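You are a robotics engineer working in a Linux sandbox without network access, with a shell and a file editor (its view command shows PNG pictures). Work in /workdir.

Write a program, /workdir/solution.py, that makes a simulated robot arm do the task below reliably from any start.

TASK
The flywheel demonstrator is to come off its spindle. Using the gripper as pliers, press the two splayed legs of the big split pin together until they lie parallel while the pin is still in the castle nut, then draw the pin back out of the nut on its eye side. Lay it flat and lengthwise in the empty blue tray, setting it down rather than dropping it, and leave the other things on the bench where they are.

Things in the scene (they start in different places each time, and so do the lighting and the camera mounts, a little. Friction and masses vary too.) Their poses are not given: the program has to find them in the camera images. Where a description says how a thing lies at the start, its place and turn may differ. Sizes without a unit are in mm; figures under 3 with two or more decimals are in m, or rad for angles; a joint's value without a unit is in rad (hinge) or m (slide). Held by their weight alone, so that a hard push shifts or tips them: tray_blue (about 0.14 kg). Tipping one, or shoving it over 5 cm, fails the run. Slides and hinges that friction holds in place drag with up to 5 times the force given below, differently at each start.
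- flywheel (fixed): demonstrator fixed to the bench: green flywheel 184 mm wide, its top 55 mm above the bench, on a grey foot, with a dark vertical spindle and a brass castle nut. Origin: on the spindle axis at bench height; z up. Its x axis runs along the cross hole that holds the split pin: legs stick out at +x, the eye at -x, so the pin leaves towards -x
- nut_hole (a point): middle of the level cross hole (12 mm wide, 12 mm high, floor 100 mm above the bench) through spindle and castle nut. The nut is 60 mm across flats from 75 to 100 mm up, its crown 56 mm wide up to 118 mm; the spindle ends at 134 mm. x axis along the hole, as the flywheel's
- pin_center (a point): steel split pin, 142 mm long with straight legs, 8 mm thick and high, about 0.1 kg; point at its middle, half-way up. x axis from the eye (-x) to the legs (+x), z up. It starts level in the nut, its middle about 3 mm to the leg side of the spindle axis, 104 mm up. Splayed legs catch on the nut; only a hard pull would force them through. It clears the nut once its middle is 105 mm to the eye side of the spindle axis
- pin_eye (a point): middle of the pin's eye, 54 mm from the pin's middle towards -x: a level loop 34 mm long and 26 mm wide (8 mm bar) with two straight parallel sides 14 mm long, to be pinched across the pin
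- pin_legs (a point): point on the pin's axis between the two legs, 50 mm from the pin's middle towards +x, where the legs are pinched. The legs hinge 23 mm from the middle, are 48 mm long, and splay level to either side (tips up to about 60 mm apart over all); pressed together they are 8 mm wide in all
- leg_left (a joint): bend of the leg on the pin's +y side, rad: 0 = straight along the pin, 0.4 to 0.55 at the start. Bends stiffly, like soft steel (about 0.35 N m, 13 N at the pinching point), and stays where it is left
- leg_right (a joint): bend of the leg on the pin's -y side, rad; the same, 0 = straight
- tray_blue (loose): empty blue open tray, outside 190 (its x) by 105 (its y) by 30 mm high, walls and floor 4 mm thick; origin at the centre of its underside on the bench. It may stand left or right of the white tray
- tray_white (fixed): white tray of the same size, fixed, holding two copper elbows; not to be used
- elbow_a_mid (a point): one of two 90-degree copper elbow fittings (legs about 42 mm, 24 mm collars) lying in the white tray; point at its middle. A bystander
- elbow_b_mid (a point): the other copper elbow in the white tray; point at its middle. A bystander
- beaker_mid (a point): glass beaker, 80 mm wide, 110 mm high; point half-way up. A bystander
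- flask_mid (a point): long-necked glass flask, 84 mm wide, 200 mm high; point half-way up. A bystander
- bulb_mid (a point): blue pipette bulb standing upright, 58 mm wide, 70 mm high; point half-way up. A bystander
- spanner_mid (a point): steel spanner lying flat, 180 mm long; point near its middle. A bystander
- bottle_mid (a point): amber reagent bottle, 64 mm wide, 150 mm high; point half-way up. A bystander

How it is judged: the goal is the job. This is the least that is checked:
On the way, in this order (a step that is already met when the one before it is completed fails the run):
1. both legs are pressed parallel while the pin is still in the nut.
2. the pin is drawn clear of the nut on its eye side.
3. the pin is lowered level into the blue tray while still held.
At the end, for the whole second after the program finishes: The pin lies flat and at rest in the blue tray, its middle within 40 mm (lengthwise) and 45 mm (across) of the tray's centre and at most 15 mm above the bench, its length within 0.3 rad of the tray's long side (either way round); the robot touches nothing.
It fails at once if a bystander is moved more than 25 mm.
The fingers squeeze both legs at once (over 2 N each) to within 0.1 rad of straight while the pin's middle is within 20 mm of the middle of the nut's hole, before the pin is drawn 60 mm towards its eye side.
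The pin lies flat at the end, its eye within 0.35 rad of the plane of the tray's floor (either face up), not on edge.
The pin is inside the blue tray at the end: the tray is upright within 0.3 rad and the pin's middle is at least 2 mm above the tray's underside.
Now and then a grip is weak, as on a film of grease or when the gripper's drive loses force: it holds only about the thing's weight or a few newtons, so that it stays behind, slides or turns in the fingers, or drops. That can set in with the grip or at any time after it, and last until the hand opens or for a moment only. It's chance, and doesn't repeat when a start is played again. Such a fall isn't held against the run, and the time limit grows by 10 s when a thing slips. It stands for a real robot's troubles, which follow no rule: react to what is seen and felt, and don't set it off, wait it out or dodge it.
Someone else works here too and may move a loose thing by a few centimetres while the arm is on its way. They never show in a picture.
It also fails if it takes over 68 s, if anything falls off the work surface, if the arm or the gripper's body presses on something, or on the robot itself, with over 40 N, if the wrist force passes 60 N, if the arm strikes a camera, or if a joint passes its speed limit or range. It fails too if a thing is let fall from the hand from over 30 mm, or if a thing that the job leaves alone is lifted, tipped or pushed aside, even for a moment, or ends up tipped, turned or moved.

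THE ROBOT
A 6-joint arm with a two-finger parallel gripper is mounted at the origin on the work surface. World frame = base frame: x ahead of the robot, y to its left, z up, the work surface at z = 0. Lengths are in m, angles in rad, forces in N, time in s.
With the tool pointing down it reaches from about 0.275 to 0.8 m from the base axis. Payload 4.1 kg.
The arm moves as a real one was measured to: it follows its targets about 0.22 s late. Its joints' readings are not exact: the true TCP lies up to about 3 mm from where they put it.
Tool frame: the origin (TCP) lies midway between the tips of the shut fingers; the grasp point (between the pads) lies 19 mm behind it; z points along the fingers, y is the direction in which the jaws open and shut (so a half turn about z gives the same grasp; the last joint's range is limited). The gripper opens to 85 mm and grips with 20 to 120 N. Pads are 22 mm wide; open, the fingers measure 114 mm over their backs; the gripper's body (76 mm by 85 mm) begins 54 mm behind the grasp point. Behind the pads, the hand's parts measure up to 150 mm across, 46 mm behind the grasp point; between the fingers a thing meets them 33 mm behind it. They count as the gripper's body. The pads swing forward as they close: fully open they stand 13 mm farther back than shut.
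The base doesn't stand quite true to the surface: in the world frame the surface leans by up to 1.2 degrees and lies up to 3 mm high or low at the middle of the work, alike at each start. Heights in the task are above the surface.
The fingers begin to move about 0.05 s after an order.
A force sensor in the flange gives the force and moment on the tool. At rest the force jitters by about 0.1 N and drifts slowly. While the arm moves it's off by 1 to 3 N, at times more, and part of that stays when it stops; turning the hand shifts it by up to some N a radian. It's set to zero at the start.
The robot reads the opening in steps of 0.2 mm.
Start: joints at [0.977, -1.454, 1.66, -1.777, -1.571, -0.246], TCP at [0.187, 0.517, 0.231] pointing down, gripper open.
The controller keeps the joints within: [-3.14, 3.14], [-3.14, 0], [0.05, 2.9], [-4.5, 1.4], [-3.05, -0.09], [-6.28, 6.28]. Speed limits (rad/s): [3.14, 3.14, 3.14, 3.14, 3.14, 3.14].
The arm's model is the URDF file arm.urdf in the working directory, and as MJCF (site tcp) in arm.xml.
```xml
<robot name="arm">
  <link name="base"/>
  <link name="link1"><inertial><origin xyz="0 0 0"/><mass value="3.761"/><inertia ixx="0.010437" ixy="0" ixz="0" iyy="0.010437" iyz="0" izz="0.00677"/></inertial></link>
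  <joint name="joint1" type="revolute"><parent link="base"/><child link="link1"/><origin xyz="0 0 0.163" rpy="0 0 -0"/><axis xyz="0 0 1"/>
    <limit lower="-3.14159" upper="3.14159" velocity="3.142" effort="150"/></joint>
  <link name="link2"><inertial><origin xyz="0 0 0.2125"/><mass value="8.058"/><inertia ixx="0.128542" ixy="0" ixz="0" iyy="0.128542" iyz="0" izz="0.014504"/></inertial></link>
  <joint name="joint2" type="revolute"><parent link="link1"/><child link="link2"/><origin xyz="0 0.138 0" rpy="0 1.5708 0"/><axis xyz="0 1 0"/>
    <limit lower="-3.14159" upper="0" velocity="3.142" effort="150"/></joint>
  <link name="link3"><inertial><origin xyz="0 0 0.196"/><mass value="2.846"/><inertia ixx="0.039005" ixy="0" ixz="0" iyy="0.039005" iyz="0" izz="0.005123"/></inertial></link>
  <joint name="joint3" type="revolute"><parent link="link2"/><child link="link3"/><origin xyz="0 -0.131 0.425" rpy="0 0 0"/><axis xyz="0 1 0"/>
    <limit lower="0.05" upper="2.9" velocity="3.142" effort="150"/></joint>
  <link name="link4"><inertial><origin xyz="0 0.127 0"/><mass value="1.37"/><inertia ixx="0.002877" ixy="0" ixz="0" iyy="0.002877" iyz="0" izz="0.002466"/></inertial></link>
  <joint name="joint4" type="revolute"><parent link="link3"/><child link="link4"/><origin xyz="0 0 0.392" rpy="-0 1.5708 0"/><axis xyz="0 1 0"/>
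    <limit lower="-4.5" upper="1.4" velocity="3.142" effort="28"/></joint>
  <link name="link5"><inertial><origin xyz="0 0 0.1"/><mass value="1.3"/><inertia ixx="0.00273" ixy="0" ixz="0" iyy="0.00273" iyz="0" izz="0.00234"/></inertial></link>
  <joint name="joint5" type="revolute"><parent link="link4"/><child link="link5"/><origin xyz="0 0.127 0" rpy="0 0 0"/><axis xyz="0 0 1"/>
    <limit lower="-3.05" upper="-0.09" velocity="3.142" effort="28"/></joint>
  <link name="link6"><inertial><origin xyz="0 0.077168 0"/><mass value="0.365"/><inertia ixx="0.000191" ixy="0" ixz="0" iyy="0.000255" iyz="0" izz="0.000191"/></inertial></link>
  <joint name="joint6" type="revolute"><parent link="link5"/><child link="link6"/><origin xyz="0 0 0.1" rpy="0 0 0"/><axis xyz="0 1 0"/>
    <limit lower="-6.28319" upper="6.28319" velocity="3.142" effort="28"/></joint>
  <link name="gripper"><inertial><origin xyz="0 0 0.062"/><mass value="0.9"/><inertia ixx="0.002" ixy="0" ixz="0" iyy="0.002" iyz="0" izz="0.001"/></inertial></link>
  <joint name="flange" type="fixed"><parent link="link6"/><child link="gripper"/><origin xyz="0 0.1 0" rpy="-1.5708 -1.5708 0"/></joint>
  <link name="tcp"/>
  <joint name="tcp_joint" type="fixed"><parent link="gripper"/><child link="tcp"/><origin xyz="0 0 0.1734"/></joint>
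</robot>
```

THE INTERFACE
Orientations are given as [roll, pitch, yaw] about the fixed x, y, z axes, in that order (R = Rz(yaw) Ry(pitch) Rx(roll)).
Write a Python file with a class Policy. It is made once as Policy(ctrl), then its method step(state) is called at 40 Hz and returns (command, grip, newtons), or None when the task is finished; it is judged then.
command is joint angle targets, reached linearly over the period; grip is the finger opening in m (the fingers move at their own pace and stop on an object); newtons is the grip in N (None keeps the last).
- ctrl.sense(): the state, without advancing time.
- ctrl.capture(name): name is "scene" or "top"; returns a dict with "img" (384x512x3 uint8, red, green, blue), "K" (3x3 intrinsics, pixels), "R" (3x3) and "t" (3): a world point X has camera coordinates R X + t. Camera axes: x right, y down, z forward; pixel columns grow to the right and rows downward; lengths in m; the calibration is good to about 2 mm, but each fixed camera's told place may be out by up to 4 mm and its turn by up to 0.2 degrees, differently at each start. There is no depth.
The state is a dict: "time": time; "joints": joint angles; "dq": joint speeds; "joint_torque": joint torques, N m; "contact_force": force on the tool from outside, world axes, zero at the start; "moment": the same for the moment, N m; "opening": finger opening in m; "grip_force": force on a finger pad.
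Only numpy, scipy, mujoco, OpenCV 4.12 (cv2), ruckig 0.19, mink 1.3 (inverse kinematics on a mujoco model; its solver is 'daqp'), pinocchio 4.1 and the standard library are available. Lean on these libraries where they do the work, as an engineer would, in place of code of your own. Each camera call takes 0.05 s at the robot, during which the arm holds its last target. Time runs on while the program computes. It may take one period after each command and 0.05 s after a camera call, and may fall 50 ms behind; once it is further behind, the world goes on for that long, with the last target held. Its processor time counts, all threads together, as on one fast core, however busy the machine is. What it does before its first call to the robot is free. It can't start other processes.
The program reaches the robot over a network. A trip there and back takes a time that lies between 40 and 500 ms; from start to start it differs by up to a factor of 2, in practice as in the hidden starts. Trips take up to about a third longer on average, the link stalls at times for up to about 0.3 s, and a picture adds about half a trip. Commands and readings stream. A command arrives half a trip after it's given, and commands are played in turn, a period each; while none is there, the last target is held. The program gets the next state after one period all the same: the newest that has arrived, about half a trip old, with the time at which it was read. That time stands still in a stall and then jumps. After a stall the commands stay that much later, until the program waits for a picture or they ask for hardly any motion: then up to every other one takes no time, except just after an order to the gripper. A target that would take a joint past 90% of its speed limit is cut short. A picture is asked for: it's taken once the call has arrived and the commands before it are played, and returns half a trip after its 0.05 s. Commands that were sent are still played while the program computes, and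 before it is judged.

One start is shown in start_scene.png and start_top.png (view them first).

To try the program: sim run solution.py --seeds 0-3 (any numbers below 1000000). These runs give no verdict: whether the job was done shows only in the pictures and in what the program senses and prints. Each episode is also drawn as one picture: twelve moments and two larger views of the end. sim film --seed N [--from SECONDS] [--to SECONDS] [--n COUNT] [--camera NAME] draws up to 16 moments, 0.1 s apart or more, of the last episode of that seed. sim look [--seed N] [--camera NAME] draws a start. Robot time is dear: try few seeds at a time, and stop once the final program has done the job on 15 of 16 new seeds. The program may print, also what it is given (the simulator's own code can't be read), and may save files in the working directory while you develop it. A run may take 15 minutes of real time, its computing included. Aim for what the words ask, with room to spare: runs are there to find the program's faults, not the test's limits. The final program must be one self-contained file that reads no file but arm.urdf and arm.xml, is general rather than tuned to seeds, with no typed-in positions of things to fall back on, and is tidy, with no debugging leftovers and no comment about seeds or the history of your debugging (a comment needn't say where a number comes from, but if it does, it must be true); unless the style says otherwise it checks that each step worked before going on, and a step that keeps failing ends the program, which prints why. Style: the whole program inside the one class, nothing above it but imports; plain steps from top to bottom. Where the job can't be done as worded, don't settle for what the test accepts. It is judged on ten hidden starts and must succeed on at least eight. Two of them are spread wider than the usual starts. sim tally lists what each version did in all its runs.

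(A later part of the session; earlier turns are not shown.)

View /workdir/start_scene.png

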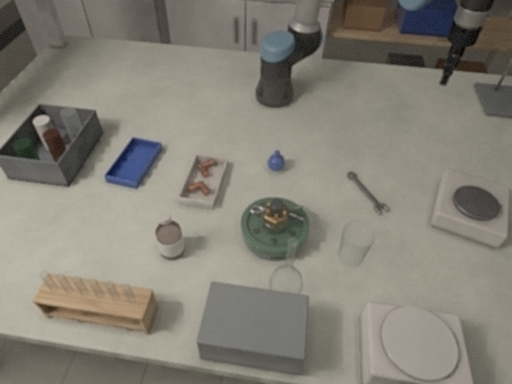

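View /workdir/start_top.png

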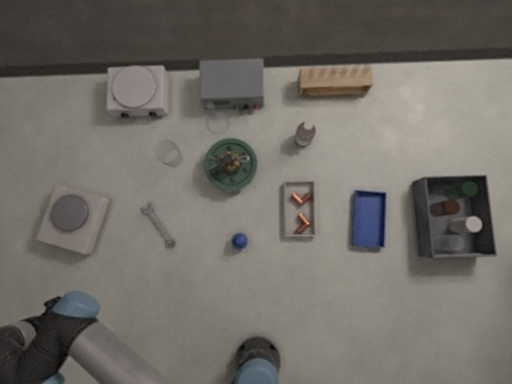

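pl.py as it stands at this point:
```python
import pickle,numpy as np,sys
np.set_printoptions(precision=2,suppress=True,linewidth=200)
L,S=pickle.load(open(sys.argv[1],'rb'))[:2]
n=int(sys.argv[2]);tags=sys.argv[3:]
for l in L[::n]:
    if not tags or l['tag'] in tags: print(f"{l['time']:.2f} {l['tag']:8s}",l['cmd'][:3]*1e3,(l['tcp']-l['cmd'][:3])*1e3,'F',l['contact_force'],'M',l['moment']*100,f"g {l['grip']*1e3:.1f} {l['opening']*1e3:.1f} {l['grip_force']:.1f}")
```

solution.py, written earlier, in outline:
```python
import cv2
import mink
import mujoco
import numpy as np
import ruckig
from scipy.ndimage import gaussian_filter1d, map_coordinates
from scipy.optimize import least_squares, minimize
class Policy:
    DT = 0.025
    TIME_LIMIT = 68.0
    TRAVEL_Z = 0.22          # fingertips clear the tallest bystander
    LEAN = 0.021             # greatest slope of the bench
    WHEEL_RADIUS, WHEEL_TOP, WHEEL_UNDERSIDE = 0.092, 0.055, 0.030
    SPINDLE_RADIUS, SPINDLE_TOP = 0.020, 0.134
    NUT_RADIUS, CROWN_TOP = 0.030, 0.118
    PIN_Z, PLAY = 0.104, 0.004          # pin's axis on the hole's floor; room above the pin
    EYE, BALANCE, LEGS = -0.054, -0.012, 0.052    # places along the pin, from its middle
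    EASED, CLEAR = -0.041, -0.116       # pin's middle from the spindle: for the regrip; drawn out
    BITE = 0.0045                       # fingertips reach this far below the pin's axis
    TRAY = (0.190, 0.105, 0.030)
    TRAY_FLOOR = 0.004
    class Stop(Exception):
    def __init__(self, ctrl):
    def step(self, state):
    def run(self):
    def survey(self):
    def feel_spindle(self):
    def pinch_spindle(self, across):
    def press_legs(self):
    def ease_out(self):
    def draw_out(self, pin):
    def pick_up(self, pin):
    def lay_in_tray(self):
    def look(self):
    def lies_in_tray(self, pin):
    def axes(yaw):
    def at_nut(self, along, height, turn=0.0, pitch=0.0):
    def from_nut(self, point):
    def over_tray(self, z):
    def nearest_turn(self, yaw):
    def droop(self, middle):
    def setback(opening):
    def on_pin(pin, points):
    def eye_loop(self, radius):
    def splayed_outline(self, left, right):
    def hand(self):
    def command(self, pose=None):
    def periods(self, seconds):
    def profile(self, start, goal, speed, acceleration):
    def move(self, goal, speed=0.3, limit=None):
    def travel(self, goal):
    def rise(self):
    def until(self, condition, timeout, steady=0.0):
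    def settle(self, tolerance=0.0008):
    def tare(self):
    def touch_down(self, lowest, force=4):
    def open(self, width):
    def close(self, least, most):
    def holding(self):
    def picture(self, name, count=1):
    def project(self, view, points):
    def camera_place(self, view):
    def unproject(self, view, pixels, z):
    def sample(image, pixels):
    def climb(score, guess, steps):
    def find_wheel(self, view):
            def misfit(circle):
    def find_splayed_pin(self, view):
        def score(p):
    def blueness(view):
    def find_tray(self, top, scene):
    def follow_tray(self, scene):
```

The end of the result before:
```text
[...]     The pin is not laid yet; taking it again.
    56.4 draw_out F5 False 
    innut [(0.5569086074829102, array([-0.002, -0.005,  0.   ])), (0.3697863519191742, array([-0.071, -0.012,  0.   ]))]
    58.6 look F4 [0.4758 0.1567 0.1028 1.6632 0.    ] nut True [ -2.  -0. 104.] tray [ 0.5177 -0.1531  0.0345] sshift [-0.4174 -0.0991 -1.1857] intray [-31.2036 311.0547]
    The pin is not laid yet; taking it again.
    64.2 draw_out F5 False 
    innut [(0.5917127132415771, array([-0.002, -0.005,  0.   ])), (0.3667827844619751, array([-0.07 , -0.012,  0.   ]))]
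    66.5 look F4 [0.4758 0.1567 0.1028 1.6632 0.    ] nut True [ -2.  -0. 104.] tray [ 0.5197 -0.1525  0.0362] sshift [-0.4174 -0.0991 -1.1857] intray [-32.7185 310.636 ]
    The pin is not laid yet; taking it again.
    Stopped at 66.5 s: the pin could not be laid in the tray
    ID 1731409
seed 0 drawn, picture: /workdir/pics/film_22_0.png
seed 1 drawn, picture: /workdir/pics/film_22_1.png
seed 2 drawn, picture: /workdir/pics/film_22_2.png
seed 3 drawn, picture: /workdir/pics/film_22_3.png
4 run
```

```bash
cd /workdir; python3 pl.py data/r1697946.pkl 4 lay_in_tray look draw_out| tail -175 | cut -c1-150; cat > ev.py <<'E'
import pickle,numpy as np,cv2,sys
from solution import Policy
np.set_printoptions(precision=4,suppress=True)
class C:
    def capture(s,n): return s.q.pop(0)
def load(k):
    L,S,I=pickle.load(open(f'data/r{k}.pkl','rb'));c=C();c.q=list(S[:3]);p=Policy(c);p.state=L[0];p.home=p.pose=p.hand();p.survey();p.origin=I['origin'];return p,c,S
def looks(k):
    p,c,S=load(k)
    for i in range(3,len(S)):
        if S[i]['name']=='top':
            c.q=S[i:i+2];p.shift=dict(S[i]['shift']);top,scene=p.picture('top'),p.picture('scene');p.find_tray(top,scene)
            for v in(top,scene):v['steel']=p.pin_evidence(v)
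            yield p,top,scene
def crop(p,v,key,pt,h=40,f=4):
    u,w=np.int32(p.project(v,pt));im=v[key]
    im=cv2.cvtColor(np.float32(im),cv2.COLOR_GRAY2BGR) if im.ndim==2 else im[...,::-1]*.8
    return cv2.resize(cv2.getRectSubPix(np.float32(im),(2*h,2*h),(float(u),float(w))),None,fx=f,fy=f,interpolation=cv2.INTER_CUBIC)
if __name__=='__main__':
    rows=[]
    for k in sys.argv[1:]:
        r=[]
        for n,(p,top,scene) in enumerate(looks(k)):
            if n>1: break
            r+=[crop(p,v,'steel',p.origin+[0,-.04,.1],f=3) for v in(top,scene)]
            if n==1: r+=[crop(p,v,key,np.r_[p.tray[:2],0],f=3) for v in(top,scene) for key in('img','steel')]
        rows.append(np.hstack(r))
    cv2.imwrite('/tmp/z.png',np.uint8(np.clip(np.vstack(rows),0,1)*255))
E
python3 ev.py 1697946 1737199 1711386 1731409
```

View /tmp/z.png

```text
26.32 draw_out [399.05 299.89 224.97] [-134.52  165.27    4.56] F [-0.85  0.81 -0.58] M [14.72 10.17  0.46] g 30.0 30.0 0.0
26.42 draw_out [421.25 249.35 223.77] [-119.44  182.67    4.77] F [ 1.39 -0.4   0.3 ] M [10.21 -0.04  0.97] g 30.0 30.0 0.0
26.52 draw_out [437.28 197.62 222.56] [-95.82 190.91   4.8 ] F [ 0.53  2.65 -1.22] M [ 5.63 -6.26 -0.03] g 30.0 30.0 0.0
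26.62 draw_out [447.14 145.43 221.36] [-73.05 198.03   4.85] F [-0.95  2.02  1.1 ] M [ 1.19 -6.2   0.03] g 30.0 30.0 0.0
26.73 draw_out [450.94  93.76 220.16] [-49.47 201.4    4.88] F [-0.31 -0.49  0.47] M [-0.58 -7.75 -1.12] g 30.0 30.0 0.0
26.82 draw_out [449.39  48.23 219.09] [-27.97 200.73   4.85] F [-1.81 -0.08  0.12] M [-3.24 -7.54 -1.04] g 30.0 30.0 0.0
26.92 draw_out [445.28  14.95 218.29] [ -7.91 182.35   4.46] F [ 0.93  1.48 -0.51] M [-5.83 -7.8   0.15] g 30.0 30.0 0.0
26.92 draw_out [441.33  -6.08 217.77] [ -3.96 203.38   4.97] F [ 0.93  1.48 -0.51] M [-5.83 -7.8   0.15] g 30.0 30.0 0.0
26.92 draw_out [439.22 -15.48 217.53] [ -1.85 212.78   5.21] F [ 0.93  1.48 -0.51] M [-5.83 -7.8   0.15] g 30.0 30.0 0.0
27.23 draw_out [438.92 -16.75 217.5 ] [11.58 80.36  2.01] F [ 0.51 -2.01  0.4 ] M [-34.79   2.58  -1.63] g 30.0 30.0 0.0
27.32 draw_out [438.92 -16.75 215.5 ] [10.43 64.03  3.63] F [1.51 2.08 0.2 ] M [0.92 0.19 0.41] g 30.0 30.0 0.0
27.42 draw_out [438.92 -16.75 202.34] [ 8.58 47.07 16.36] F [0.11 0.25 0.91] M [-6.61  1.55 -0.46] g 30.0 30.0 0.0
27.52 draw_out [438.92 -16.75 176.22] [ 5.73 27.9  41.99] F [1.57 0.56 1.2 ] M [-17.76   3.43  -1.77] g 30.0 30.0 0.0
27.62 draw_out [438.92 -16.75 146.25] [ 2.91 12.9  71.58] F [ 0.29 -0.78  1.05] M [-21.3    6.39  -0.71] g 30.0 30.0 0.0
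27.73 draw_out [438.92 -16.75 117.75] [ 1.4   5.66 99.66] F [ 0.1  -0.2   0.52] M [-16.62   6.1   -0.53] g 30.0 30.0 0.0
27.82 draw_out [438.92 -16.75  99.59] [  0.78   2.53 115.04] F [0.85 0.24 1.76] M [-11.01   4.77  -0.21] g 30.0 30.0 0.0
27.92 draw_out [438.92 -16.75  94.84] [  0.75   0.89 109.51] F [ 1.24 -1.06  1.59] M [-10.79   5.42  -0.64] g 30.0 30.0 0.0
28.02 draw_out [438.92 -16.75  94.76] [ 1.02  0.07 90.24] F [1.66 0.26 1.52] M [-9.52  2.12 -1.58] g 30.0 30.0 0.0
28.12 draw_out [438.92 -16.75  94.76] [ 1.36 -0.35 65.13] F [0.37 0.26 0.97] M [-9.57  4.2  -0.61] g 30.0 30.0 0.0
28.23 draw_out [438.92 -16.75  94.76] [ 1.29 -0.48 37.5 ] F [0.04 0.4  0.14] M [-12.88   2.97   0.  ] g 30.0 30.0 0.0
28.32 draw_out [438.92 -16.75  94.76] [ 0.8  -0.32 19.78] F [ 0.17  0.56 -0.34] M [-11.82   4.13  -0.94] g 30.0 30.0 0.0
28.42 draw_out [438.92 -16.75  94.76] [ 0.33 -0.14  8.78] F [-0.47  0.01  0.76] M [-10.24   4.06  -0.87] g 30.0 30.0 0.0
28.52 draw_out [438.92 -16.75  94.76] [ 0.12 -0.06  3.73] F [ 0.22 -0.84  0.32] M [-10.35   3.21  -0.74] g 30.0 30.0 0.0
28.62 draw_out [438.92 -16.75  94.76] [ 0.06 -0.03  1.58] F [0.83 0.21 0.3 ] M [-10.78   3.03  -1.52] g 30.0 30.0 0.0
28.73 draw_out [438.92 -16.75  94.76] [ 0.02 -0.01  0.59] F [0.77 0.39 0.83] M [-8.97  2.57 -1.17] g 30.0 30.0 0.0
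28.82 draw_out [438.92 -16.75  94.76] [ 0.01 -0.    0.26] F [0.86 0.16 0.4 ] M [-8.4   3.59 -1.09] g 23.0 30.0 0.0
28.92 draw_out [438.92 -16.75  94.76] [ 0.  -0.   0.1] F [0.58 0.1  0.57] M [-9.15  3.13 -0.7 ] g 16.0 30.0 0.0
29.02 draw_out [438.92 -16.75  94.76] [-0.   -0.    0.04] F [0.69 0.6  0.78] M [-9.67  2.43 -1.26] g 9.0 25.6 0.0
29.12 draw_out [438.92 -16.75  94.76] [-0.    0.    0.01] F [0.95 0.27 0.64] M [-9.18  4.   -0.66] g 0.0 19.1 0.0
29.22 draw_out [438.92 -16.75  94.76] [0.   0.   0.01] F [0.94 0.21 0.22] M [-8.68  3.63 -0.33] g 0.0 12.2 0.0
29.32 draw_out [438.92 -16.75  94.76] [ 0.04 -0.03  0.04] F [ 0.58 -0.09  2.2 ] M [-8.94 11.47  0.33] g 0.0 6.4 39.4
29.43 draw_out [438.92 -16.75  94.76] [ 0.04 -0.02  0.05] F [0.41 0.34 1.73] M [-9.45  9.29 -1.  ] g 0.0 6.4 39.4
29.52 draw_out [438.92 -16.75  94.9 ] [ 0.03 -0.02 -0.09] F [0.38 0.39 1.9 ] M [-8.33  8.51 -0.75] g 0.0 6.4 39.4
29.62 draw_out [438.92 -16.75  95.81] [ 0.04 -0.02 -1.  ] F [0.22 0.15 1.72] M [-10.03   8.14  -0.18] g 0.0 6.4 39.4
29.73 draw_out [438.92 -16.75  97.31] [ 0.03 -0.02 -2.5 ] F [0.57 0.27 1.87] M [-10.48   8.19  -0.42] g 0.0 6.4 39.4
29.82 draw_out [438.92 -16.75  98.58] [ 0.02 -0.01 -3.71] F [0.46 0.84 1.3 ] M [-6.02  3.47 -0.83] g 0.0 6.4 39.4
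29.92 draw_out [438.92 -16.75  98.99] [-0.07 -0.05 -3.79] F [ 0.64  0.49 -0.5 ] M [-11.12   4.07  -0.81] g 0.0 6.4 39.3
30.02 draw_out [438.8 -17.   99. ] [-0.02  0.21 -2.99] F [ 0.69  0.02 -1.1 ] M [-7.77  2.69 -0.65] g 0.0 6.4 39.2
30.12 draw_out [436.65 -21.51  99.  ] [ 2.15  4.76 -1.88] F [ 0.57 -0.05 -0.49] M [-2.61  0.35 -0.09] g 0.0 6.4 39.2
30.15 draw_out [433.78 -27.51  99.  ] [ 5.03 10.78 -1.53] F [ 0.34 -0.01 -0.54] M [-0.95 -1.91 -1.33] g 0.0 6.4 39.2
30.15 draw_out [430.92 -33.51  99.  ] [ 7.89 16.78 -1.53] F [ 0.34 -0.01 -0.54] M [-0.95 -1.91 -1.33] g 0.0 6.4 39.2
30.42 draw_out [428.06 -39.51  99.  ] [10.35 21.88 -0.25] F [ 1.17 -0.09 -1.43] M [ 0.61 -2.89  0.06] g 0.0 6.4 39.2
30.52 draw_out [425.19 -45.51  99.  ] [12.79 26.94 -0.14] F [ 1.01  0.09 -1.12] M [ 6.03 -5.48 -1.33] g 0.0 6.4 39.2
30.62 draw_out [422.33 -51.51  99.  ] [14.51 30.54 -0.1 ] F [ 0.62  0.25 -1.12] M [ 6.47 -5.35  0.17] g 0.0 6.4 39.2
30.72 draw_out [419.47 -57.51  99.  ] [15.33 32.22 -0.09] F [-0.11  0.8  -1.45] M [ 4.85 -4.29  0.22] g 0.0 6.4 39.2
30.82 draw_out [416.61 -63.51  99.  ] [15.48 32.48 -0.07] F [ 0.89  0.29 -0.89] M [ 3.8  -1.93 -1.08] g 0.0 6.4 39.2
30.92 draw_out [413.74 -69.51  99.  ] [15.86 33.24 -0.07] F [ 0.72 -0.15 -1.25] M [ 2.27 -1.96  0.51] g 0.0 6.4 39.2
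31.02 draw_out [410.88 -75.51  99.  ] [15.94 33.37 -0.06] F [ 0.66  0.36 -1.26] M [ 1.01 -4.52  0.1 ] g 0.0 6.4 39.2
31.12 draw_out [408.85 -79.76  99.  ] [15.13 31.67 -0.06] F [ 0.76 -0.26 -1.53] M [ 2.21 -3.27 -0.8 ] g 0.0 6.4 39.2
31.23 draw_out [408.77 -79.93  99.  ] [12.13 25.37 -0.06] F [ 1.63  0.3  -1.16] M [ 1.17 -3.95 -0.17] g 0.0 6.4 39.2
31.32 draw_out [408.77 -79.93  99.  ] [ 9.28 19.38 -0.05] F [ 0.81  0.05 -1.07] M [ 1.51 -3.21 -0.79] g 0.0 6.4 39.2
31.42 draw_out [408.77 -79.93  99.  ] [ 6.65 13.89 -0.06] F [ 0.71 -0.26 -1.28] M [ 2.41 -3.37 -0.91] g 0.0 6.4 39.2
31.52 draw_out [408.77 -79.93  99.  ] [ 3.86  8.06 -0.07] F [ 0.1   0.07 -0.49] M [ 0.3  -0.36 -1.19] g 0.0 6.4 39.2
31.62 lay_in_tray [408.77 -79.93  99.03] [ 1.84  3.85 -0.1 ] F [ 0.33 -0.4  -0.87] M [-3.12 -1.37 -0.01] g 0.0 6.4 39.2
31.72 lay_in_tray [408.77 -79.93 102.91] [ 0.78  1.69 -3.97] F [ 0.73  0.48 -1.29] M [ 0.46 -2.17 -1.15] g 0.0 6.4 39.2
31.82 lay_in_tray [408.77 -79.93 119.75] [  0.27   0.68 -20.82] F [ 1.25  0.51 -1.14] M [ 1.78 -3.1  -1.04] g 0.0 6.4 39.2
31.92 lay_in_tray [408.77 -79.93 147.75] [  0.07   0.33 -48.77] F [ 0.8   0.33 -1.32] M [ 2.2  -2.47 -0.91] g 0.0 6.4 39.2
32.02 lay_in_tray [408.77 -79.93 177.73] [ -0.12   0.21 -77.09] F [ 0.75  0.4  -1.55] M [ 2.5  -4.36 -1.21] g 0.0 6.4 39.2
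32.12 lay_in_tray [408.77 -79.93 204.15] [ -0.15   0.13 -94.54] F [ 0.37  0.53 -2.29] M [ 1.74 -2.87  0.77] g 0.0 6.4 39.2
32.22 lay_in_tray [408.77 -79.93 217.79] [  0.26  -0.14 -92.23] F [ 0.84 -0.07 -2.56] M [ 2.27 -3.11 -1.3 ] g 0.0 6.4 39.2
32.32 lay_in_tray [408.77 -79.93 220.  ] [  0.89  -0.5  -70.68] F [ 1.24 -1.47 -3.42] M [ 0.31 -2.21 -0.06] g 0.0 6.4 39.2
32.42 lay_in_tray [409.2  -80.32 220.  ] [  0.9   -0.35 -44.86] F [ 0.04 -0.46  0.16] M [ 0.42 -4.67 -0.89] g 0.0 6.4 39.2
32.52 lay_in_tray [414.08 -84.77 220.  ] [ -4.09   4.16 -22.14] F [0.75 0.14 0.28] M [ 0.19 -3.66 -0.52] g 0.0 6.4 39.2
32.62 lay_in_tray [426.22 -96.41 220.  ] [-16.65  16.04 -10.76] F [ 0.54 -0.42  0.02] M [ 1.3  -1.05  0.41] g 0.0 6.4 39.2
32.72 lay_in_tray [ 445.18 -116.35  220.  ] [-35.79  36.    -4.66] F [ 0.67  0.55 -0.43] M [ 6.99  0.59 -0.16] g 0.0 6.4 39.2
32.83 lay_in_tray [ 469.02 -144.97  220.  ] [-57.34  62.48  -1.83] F [ 0.32  0.24 -0.82] M [10.85  8.08 -0.14] g 0.0 6.4 39.2
32.92 lay_in_tray [ 492.71 -178.26  220.  ] [-74.89  89.99  -0.65] F [ 0.38  0.81 -1.38] M [13.58  9.2  -0.01] g 0.0 6.4 39.2
33.02 lay_in_tray [ 514.23 -214.11  220.  ] [-84.06 113.53   0.17] F [ 0.01  0.34 -1.82] M [15.01  7.8  -0.71] g 0.0 6.4 39.2
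33.12 lay_in_tray [ 533.39 -252.37  220.  ] [-83.5  130.13   0.95] F [ 2.25  1.82 -2.07] M [13.3  -1.6  -1.45] g 0.0 6.4 39.2
33.23 lay_in_tray [ 549.95 -292.72  220.  ] [-78.52 143.7    1.49] F [ 5.62  0.51 -2.03] M [ 6.81 -9.63 -1.48] g 0.0 6.4 39.2
33.32 lay_in_tray [ 562.43 -330.39  220.  ] [-70.79 152.65   1.77] F [ 4.88 -1.02 -1.16] M [  3.11 -16.04  -2.28] g 0.0 6.4 39.2
33.42 lay_in_tray [ 570.01 -358.32  220.  ] [-55.6  142.77   1.91] F [ 4.71 -2.5  -0.19] M [ -1.97 -20.62  -3.68] g 0.0 6.4 39.2
33.52 lay_in_tray [ 573.86 -374.87  220.  ] [-41.96 124.78   1.93] F [ 4.2  -3.75 -0.22] M [ -9.1  -25.54  -4.96] g 0.0 6.4 39.2
33.62 lay_in_tray [ 574.99 -380.14  220.  ] [-26.98  91.89   1.73] F [ 7.78 -3.39 -1.94] M [-21.39 -28.59  -6.36] g 0.0 6.4 39.2
33.72 lay_in_tray [ 575.03 -380.34  219.97] [-15.17  57.86   1.28] F [ 6.24 -6.13 -1.44] M [-32.09 -29.94  -7.59] g 0.0 6.4 39.2
33.83 lay_in_tray [ 575.03 -380.34  216.09] [-7.12 29.67  4.5 ] F [ 8.68 -8.41  0.23] M [-39.12 -29.88  -7.29] g 0.0 6.4 39.2
33.92 lay_in_tray [ 575.03 -380.34  199.25] [-3.47 14.79 20.86] F [ 7.06 -7.98 -0.03] M [-38.19 -26.7   -7.82] g 0.0 6.4 39.2
34.02 lay_in_tray [ 575.03 -380.34  171.25] [-1.54  6.43 48.65] F [ 5.83 -7.44  0.41] M [-30.08 -23.82  -7.89] g 0.0 6.4 39.2
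34.12 lay_in_tray [ 575.03 -380.34  141.25] [-0.59  2.65 76.95] F [ 6.46 -7.25  0.16] M [-26.44 -22.82  -9.34] g 0.0 6.4 39.2
34.23 lay_in_tray [ 575.03 -380.34  111.3 ] [-0.02  0.82 97.97] F [ 6.51 -7.9   0.25] M [-25.32 -22.18  -7.88] g 0.0 6.4 39.2
34.32 lay_in_tray [ 575.03 -380.34   85.64] [  0.34   0.04 107.55] F [ 6.44 -7.78 -1.72] M [-23.98 -22.26  -8.95] g 0.0 6.4 39.2
34.42 lay_in_tray [ 575.03 -380.34   73.22] [ 0.62 -0.45 95.82] F [ 5.02 -8.03 -0.13] M [-23.52 -22.92  -8.42] g 0.0 6.4 39.2
34.52 lay_in_tray [ 575.03 -380.34   71.5 ] [ 0.79 -0.72 67.8 ] F [ 6.2  -5.82 -0.52] M [-22.93 -23.14  -8.69] g 0.0 6.4 39.2
34.91 lay_in_tray [ 575.66 -380.36   69.5 ] [-0.63 -0.01  6.29] F [ 6.09 -6.9  -1.31] M [-23.63 -23.06  -8.56] g 0.0 6.4 39.2
35.01 lay_in_tray [ 578.87 -380.43   59.34] [-3.88  0.13 13.84] F [ 6.62 -7.18 -1.69] M [-21.87 -21.95  -8.28] g 0.0 6.4 39.2
35.10 lay_in_tray [ 582.18 -380.49   48.85] [-7.18  0.21 23.29] F [ 6.85 -7.23 -0.89] M [-22.86 -23.14  -8.  ] g 0.0 6.4 39.2
35.20 lay_in_tray [ 582.92 -380.51   46.5 ] [-7.47  0.17 24.15] F [ 5.84 -6.96 -0.34] M [-23.78 -18.66  -8.06] g 0.0 6.4 39.2
35.30 lay_in_tray [ 582.92 -380.51   45.68] [-5.85  0.03 19.88] F [ 4.9  -7.45  0.78] M [-21.86 -19.87  -8.71] g 0.0 6.4 39.2
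35.40 lay_in_tray [ 582.92 -380.51   41.81] [-3.51  0.06 15.84] F [ 6.26 -7.53 -1.7 ] M [-24.46 -23.14  -8.73] g 0.0 6.4 39.2
35.51 lay_in_tray [ 582.92 -380.51   37.81] [-1.67  0.13 13.44] F [ 6.34 -7.79 -0.78] M [-23.61 -24.18  -8.05] g 0.0 6.4 39.2
35.60 lay_in_tray [ 582.92 -380.51   33.81] [-0.8   0.09 14.36] F [ 6.14 -7.52 -0.86] M [-24.5  -23.28  -8.7 ] g 0.0 6.4 39.2
35.70 lay_in_tray [ 582.92 -380.51   29.81] [-0.34  0.04 15.17] F [ 5.95 -7.53 -0.84] M [-22.67 -23.03  -9.19] g 0.0 6.4 39.2
35.80 lay_in_tray [ 582.92 -380.51   25.81] [-0.16  0.05 15.55] F [ 6.37 -7.48 -1.08] M [-23.85 -20.58  -7.21] g 0.0 6.4 39.2
35.90 lay_in_tray [ 582.92 -380.51   21.81] [-0.08  0.04 15.74] F [ 6.35 -7.68 -0.22] M [-24.3  -22.93  -8.58] g 0.0 6.4 39.2
36.00 lay_in_tray [ 582.92 -380.51   17.81] [-0.06  0.04 15.82] F [ 6.51 -7.52 -0.11] M [-23.04 -22.64  -9.19] g 0.0 6.4 39.2
36.10 lay_in_tray [ 582.92 -380.51   14.11] [-0.05  0.04 15.54] F [ 6.49 -7.61 -0.58] M [-22.74 -23.11  -8.11] g 0.0 6.4 39.2
36.21 lay_in_tray [ 582.92 -380.51   13.64] [-0.04  0.04 11.7 ] F [ 6.23 -8.2  -1.23] M [-23.69 -23.68  -9.83] g 0.0 6.4 39.2
36.30 lay_in_tray [ 582.92 -380.51   13.64] [-0.04  0.03  8.04] F [ 6.38 -7.45 -1.28] M [-23.57 -22.22  -8.37] g 0.0 6.4 39.2
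36.41 lay_in_tray [ 582.92 -380.51   13.64] [-0.07  0.07  3.99] F [ 5.94 -6.82 -1.99] M [-24.19 -21.37  -7.93] g 0.0 6.4 39.2
36.51 lay_in_tray [ 582.92 -380.51   13.64] [-0.09  0.08  1.71] F [ 6.65 -7.55 -1.2 ] M [-22.32 -21.93  -8.86] g 0.0 6.4 39.2
36.60 lay_in_tray [ 582.92 -380.51   13.64] [-0.08  0.08  0.69] F [ 6.55 -7.1  -0.91] M [-23.14 -21.86  -8.82] g 0.0 6.4 39.2
36.70 lay_in_tray [ 582.92 -380.51   12.16] [-0.07  0.06  1.7 ] F [ 6.13 -7.38 -0.62] M [-23.18 -21.08  -8.73] g 0.0 6.4 39.2
36.81 lay_in_tray [ 582.92 -380.51   11.94] [-0.06  0.07  1.7 ] F [ 6.22 -7.63 -0.92] M [-22.47 -21.5   -9.27] g 0.0 6.4 39.2
36.90 lay_in_tray [ 582.92 -380.51   11.86] [-0.06  0.06  1.7 ] F [ 6.29 -7.48 -0.65] M [-23.58 -23.19  -8.32] g 0.0 6.4 39.2
37.01 lay_in_tray [ 582.92 -380.51   11.39] [-0.04  0.04  1.7 ] F [ 6.71 -7.32 -0.98] M [-23.44 -22.16  -8.26] g 0.0 6.4 39.2
37.11 lay_in_tray [ 582.92 -380.51   10.72] [-0.06  0.07  1.7 ] F [ 6.25 -7.84 -0.97] M [-23.67 -22.    -8.76] g 0.0 6.4 39.2
37.20 lay_in_tray [ 582.92 -380.51   10.36] [-0.05  0.07  1.7 ] F [ 6.49 -8.03 -0.84] M [-24.56 -22.75  -7.89] g 0.0 6.4 39.2
37.31 lay_in_tray [ 582.92 -380.51    9.93] [-0.05  0.06  1.7 ] F [ 6.64 -7.9  -0.66] M [-24.74 -22.36  -8.56] g 0.0 6.4 39.2
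37.40 lay_in_tray [ 582.92 -380.51    9.45] [-0.06  0.05  1.7 ] F [ 6.69 -7.71 -0.71] M [-23.49 -23.22  -9.  ] g 0.0 6.4 39.2
37.51 lay_in_tray [ 582.92 -380.51    8.94] [-0.06  0.06  1.7 ] F [ 6.6  -7.88 -1.  ] M [-24.98 -23.36  -8.46] g 0.0 6.4 39.2
37.60 lay_in_tray [ 582.92 -380.51    8.53] [-0.06  0.06  1.7 ] F [ 6.32 -7.67 -1.22] M [-25.53 -22.81  -9.79] g 0.0 6.4 39.2
37.71 lay_in_tray [ 582.92 -380.51    8.04] [-0.05  0.06  1.7 ] F [ 6.42 -7.67 -0.77] M [-25.4  -23.32  -8.69] g 0.0 6.4 39.2
37.81 lay_in_tray [ 582.92 -380.51    7.56] [-0.06  0.06  1.7 ] F [ 6.1  -7.71 -0.59] M [-24.61 -22.6   -8.05] g 0.0 6.4 39.2
37.91 lay_in_tray [ 582.92 -380.51    7.12] [-0.06  0.06  1.7 ] F [ 6.31 -8.04 -0.62] M [-24.32 -22.8   -8.62] g 0.0 6.4 39.2
38.01 lay_in_tray [ 582.92 -380.51    6.66] [-0.05  0.06  1.7 ] F [ 6.44 -7.35 -0.85] M [-23.79 -22.27  -9.54] g 0.0 6.4 39.2
38.10 lay_in_tray [ 582.92 -380.51    6.23] [-0.06  0.05  1.7 ] F [ 6.44 -7.63 -0.25] M [-23.98 -21.61  -8.94] g 0.0 6.4 39.2
38.20 lay_in_tray [ 582.92 -380.51    5.77] [-0.06  0.06  1.7 ] F [ 6.59 -7.94 -0.44] M [-25.13 -23.62  -8.65] g 0.0 6.4 39.2
38.30 lay_in_tray [ 582.92 -380.51    5.3 ] [-0.06  0.05  1.7 ] F [ 6.91 -7.54 -1.22] M [-25.39 -23.51  -8.63] g 0.0 6.4 39.2
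38.41 lay_in_tray [ 582.92 -380.51    4.8 ] [-0.05  0.06  1.7 ] F [ 6.89 -8.04 -0.76] M [-23.79 -24.06  -9.2 ] g 0.0 6.4 39.2
38.50 lay_in_tray [ 582.92 -380.51    4.38] [-0.06  0.06  1.7 ] F [ 6.76 -7.65 -0.79] M [-23.29 -23.11  -8.71] g 0.0 6.4 39.2
38.60 lay_in_tray [ 582.92 -380.51    3.92] [-0.06  0.06  1.7 ] F [ 6.36 -7.38 -1.12] M [-24.34 -23.34  -9.03] g 0.0 6.4 39.2
38.70 lay_in_tray [ 582.92 -380.51    3.46] [-0.06  0.06  1.7 ] F [ 6.76 -7.47 -1.17] M [-23.34 -23.3   -8.78] g 0.0 6.4 39.2
38.81 lay_in_tray [ 582.92 -380.51    2.97] [-0.06  0.05  1.7 ] F [ 6.47 -7.42 -1.07] M [-24.67 -23.3   -8.6 ] g 0.0 6.4 39.2
38.90 lay_in_tray [ 582.92 -380.51    2.54] [-0.06  0.06  1.7 ] F [ 6.72 -7.63 -0.75] M [-23.36 -23.76  -8.84] g 0.0 6.4 39.2
39.01 lay_in_tray [ 582.92 -380.51    2.03] [-0.06  0.06  1.7 ] F [ 6.67 -7.46 -0.86] M [-22.81 -23.14  -9.03] g 0.0 6.4 39.2
39.11 lay_in_tray [ 582.92 -380.51    1.58] [-0.06  0.06  1.7 ] F [ 6.35 -6.73 -1.18] M [-22.99 -23.22  -8.5 ] g 0.0 6.4 39.2
39.20 lay_in_tray [ 582.92 -380.51    1.14] [-0.07  0.06  1.7 ] F [ 6.09 -6.94 -1.23] M [-22.49 -22.49  -7.84] g 0.0 6.4 39.2
39.31 lay_in_tray [ 582.92 -380.51    0.64] [-0.06  0.06  1.7 ] F [ 6.42 -7.19 -0.97] M [-24.14 -23.19  -8.69] g 0.0 6.4 39.2
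39.40 lay_in_tray [ 582.92 -380.51    0.22] [-0.05  0.06  1.7 ] F [ 6.4  -7.39 -0.71] M [-22.11 -22.8   -8.39] g 0.0 6.4 39.2
39.50 lay_in_tray [ 582.92 -380.51   -0.23] [-0.06  0.06  1.7 ] F [ 6.04 -7.15 -0.78] M [-22.52 -21.85  -8.67] g 0.0 6.4 39.2
39.61 lay_in_tray [ 582.92 -380.51   -0.74] [-0.06  0.06  1.7 ] F [ 6.68 -6.83 -0.68] M [-22.79 -23.17  -8.1 ] g 0.0 6.4 39.2
39.70 lay_in_tray [ 582.92 -380.51   -1.17] [-0.06  0.06  1.7 ] F [ 6.55 -7.3  -0.58] M [-22.8  -23.09  -8.12] g 0.0 6.4 39.2
39.80 lay_in_tray [ 582.92 -380.51   -1.62] [-0.06  0.06  1.7 ] F [ 6.09 -7.1  -0.98] M [-22.28 -23.32  -8.68] g 0.0 6.4 39.2
39.91 lay_in_tray [ 582.92 -380.51   -2.12] [-0.06  0.06  1.7 ] F [ 6.4  -7.37 -0.31] M [-22.81 -22.65  -8.15] g 0.0 6.4 39.2
40.01 lay_in_tray [ 582.92 -380.51   -2.58] [-0.06  0.06  1.7 ] F [ 6.35 -7.23 -0.86] M [-22.42 -23.2   -8.63] g 0.0 6.4 39.2
40.10 lay_in_tray [ 582.92 -380.51   -2.95] [-0.03  0.04  1.7 ] F [ 6.06 -7.1   0.12] M [-15.38 -15.77  -9.49] g 0.0 6.4 39.3
40.20 lay_in_tray [ 582.92 -380.51   -3.33] [-0.01  0.01  1.7 ] F [ 6.3  -6.66  1.51] M [-9.85 -4.6  -9.33] g 0.0 6.4 39.5
40.31 lay_in_tray [ 582.92 -380.51   -3.67] [ 0.04 -0.04  1.7 ] F [ 5.53 -6.55  4.63] M [ 4.79 17.63 -9.05] g 0.0 6.4 39.9
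40.40 lay_in_tray [ 582.92 -380.51   -1.72] [ 0.18 -0.18 -0.32] F [ 5.28 -6.23  7.71] M [11.37 28.62 -9.05] g 0.0 6.4 40.2
40.50 lay_in_tray [ 582.92 -380.51   -1.72] [ 0.3  -0.32 -0.38] F [ 4.56 -5.87 10.96] M [22.52 43.76 -8.86] g 24.0 6.4 40.6
40.60 lay_in_tray [ 582.92 -380.51   -1.72] [ 0.41 -0.44 -0.41] F [ 4.41 -5.16 12.82] M [28.38 50.08 -9.91] g 24.0 6.4 40.8
40.70 lay_in_tray [ 582.92 -380.51   -1.72] [ 0.21 -0.37 -0.39] F [ 6.17 -9.01  2.34] M [-55.24 -18.1   -9.71] g 24.0 14.8 0.9
40.80 lay_in_tray [ 582.92 -380.51   -0.88] [ 0.01 -0.04 -1.26] F [ 6.31 -7.24  0.04] M [-22.03 -21.84  -8.32] g 24.0 23.9 0.0
40.90 lay_in_tray [ 582.92 -380.51    8.75] [  0.02  -0.02 -10.66] F [ 6.43 -7.18  0.31] M [-22.91 -21.72  -8.71] g 24.0 23.9 0.0
41.00 lay_in_tray [ 582.92 -380.51   32.28] [  0.    -0.   -34.09] F [ 5.99 -6.98 -0.05] M [-22.89 -21.49  -9.06] g 24.0 23.9 0.0
41.11 lay_in_tray [ 582.92 -380.51   62.03] [ -0.06   0.06 -63.09] F [ 6.31 -7.36 -0.41] M [-23.59 -22.61  -7.69] g 24.0 23.9 0.0
41.20 lay_in_tray [ 582.92 -380.51   92.03] [ -0.18   0.16 -88.66] F [ 5.97 -7.3  -1.18] M [-23.66 -21.46  -7.41] g 24.0 23.9 0.0
41.31 lay_in_tray [ 582.92 -380.51  122.03] [  -0.1     0.07 -103.91] F [ 7.47 -7.11 -1.57] M [-26.29 -22.96  -8.41] g 24.0 23.9 0.0
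41.40 lay_in_tray [ 582.92 -380.51  152.03] [   0.22   -0.24 -113.84] F [ 6.56 -7.82 -1.56] M [-24.23 -23.24  -8.91] g 24.0 23.9 0.0
41.51 lay_in_tray [ 582.92 -380.51  181.94] [   0.58   -0.58 -115.14] F [ 6.04 -7.63 -1.1 ] M [-24.19 -21.39  -7.9 ] g 24.0 23.9 0.0
41.61 lay_in_tray [ 582.92 -380.51  207.01] [   0.82   -0.78 -111.67] F [ 7.44 -8.5  -0.5 ] M [-24.73 -23.76  -8.52] g 24.0 23.9 0.0
41.71 lay_in_tray [ 582.92 -380.51  218.59] [  0.95  -0.92 -93.85] F [ 7.25 -8.25 -1.57] M [-24.51 -21.72  -8.  ] g 24.0 23.9 0.0
41.80 lay_in_tray [ 582.92 -380.51  220.  ] [  1.04  -1.   -68.12] F [ 5.58 -7.83  0.52] M [-25.29 -22.27  -8.43] g 24.0 23.9 0.0
41.91 look     [ 583.38 -379.59  220.01] [  0.6   -1.93 -38.51] F [ 6.16 -8.69  1.23] M [-25.14 -23.35  -9.5 ] g 24.0 23.9 0.0
42.00 look     [ 588.48 -369.09  220.11] [ -4.71 -12.24 -20.2 ] F [ 7.24 -7.71  0.51] M [-24.3  -23.05  -9.02] g 24.0 23.9 0.0
42.10 look     [ 600.57 -342.21  220.38] [-17.13 -38.78  -9.21] F [ 6.21 -7.53  0.48] M [-25.21 -21.98  -8.47] g 24.0 23.9 0.0
42.20 look     [ 617.52 -298.05  220.81] [-34.04 -82.07  -4.54] F [ 6.47 -7.3  -0.15] M [-30.47 -18.58  -7.76] g 24.0 23.9 0.0
42.30 look     [ 635.58 -236.27  221.4 ] [ -49.75 -138.61   -2.95] F [ 6.59 -9.62  0.03] M [-42.97 -12.58  -8.41] g 24.0 23.9 0.0
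42.40 look     [ 648.91 -163.8   222.08] [ -55.99 -195.78   -2.69] F [ 5.23 -9.13 -0.3 ] M [-47.15 -12.22  -8.35] g 24.0 23.9 0.0
42.50 look     [654.13 -90.35 222.77] [ -48.7  -240.08   -2.68] F [  4.78 -10.84  -0.04] M [-50.18 -15.74  -7.57] g 24.0 23.9 0.0
42.60 look     [651.17 -17.76 223.46] [ -29.43 -267.7    -2.79] F [ 6.24 -9.08  0.26] M [-46.73 -22.19  -8.5 ] g 24.0 23.9 0.0
42.70 look     [640.29  53.1  224.15] [  -2.38 -279.63   -2.81] F [ 7.96 -6.75  0.7 ] M [-34.26 -30.    -7.85] g 24.0 23.9 0.0
42.80 look     [621.83 121.36 224.84] [  27.72 -280.64   -2.79] F [ 8.33 -6.01  0.44] M [-24.1  -31.01  -6.49] g 24.0 23.9 0.0
42.90 look     [596.23 186.23 225.53] [  58.04 -274.69   -2.75] F [ 7.16 -2.99 -1.83] M [-17.12 -33.2   -5.53] g 24.0 23.9 0.0
43.00 look     [564.01 246.98 226.22] [  87.21 -263.92   -2.72] F [ 7.7  -3.8   1.11] M [-12.43 -31.28  -4.54] g 24.0 23.9 0.0
43.10 look     [525.76 302.94 226.91] [ 114.58 -249.48   -2.71] F [ 7.02 -3.8   0.25] M [ -8.35 -31.23  -5.18] g 24.0 23.9 0.0
43.21 look     [482.13 353.55 227.6 ] [ 137.9  -226.45   -2.64] F [ 6.35 -2.92  1.25] M [ -5.2  -29.58  -3.25] g 24.0 23.9 0.0
43.30 look     [433.83 398.31 228.29] [ 162.47 -211.94   -2.7 ] F [ 6.39 -5.19  2.14] M [ -0.57 -27.97  -3.11] g 24.0 23.9 0.0
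43.40 look     [381.61 436.8  228.98] [ 182.47 -189.72   -2.69] F [ 6.02 -2.26 -0.76] M [ -0.06 -25.52  -3.28] g 24.0 23.9 0.0
43.50 look     [326.34 468.68 229.67] [ 199.46 -165.64   -2.68] F [ 5.16 -0.3   0.44] M [  5.52 -22.23  -3.27] g 24.0 23.9 0.0
43.61 look     [273.34 492.08 230.3 ] [ 204.96 -134.47   -2.56] F [ 4.62 -0.78 -0.68] M [  5.63 -18.35  -2.95] g 24.0 23.9 0.0
43.70 look     [231.8  506.05 230.79] [ 202.06 -107.65   -2.42] F [ 4.87 -0.96  0.4 ] M [  7.53 -16.35  -1.38] g 24.0 23.9 0.0
43.80 look     [203.89 513.43 231.11] [177.88 -76.63  -2.04] F [ 2.87 -0.07  2.44] M [ 9.66 -9.57 -1.68] g 24.0 23.9 0.0
43.88 look     [190.   516.52 231.27] [151.76 -55.82  -1.67] F [ 3.02 -1.17  0.85] M [13.66 -2.51 -1.78] g 24.0 23.9 0.0
44.01 look     [187.44 517.05 231.3 ] [ 89.17 -26.17  -0.88] F [-0.7   0.57  0.4 ] M [13.35 11.54 -0.8 ] g 24.0 23.9 0.0
```

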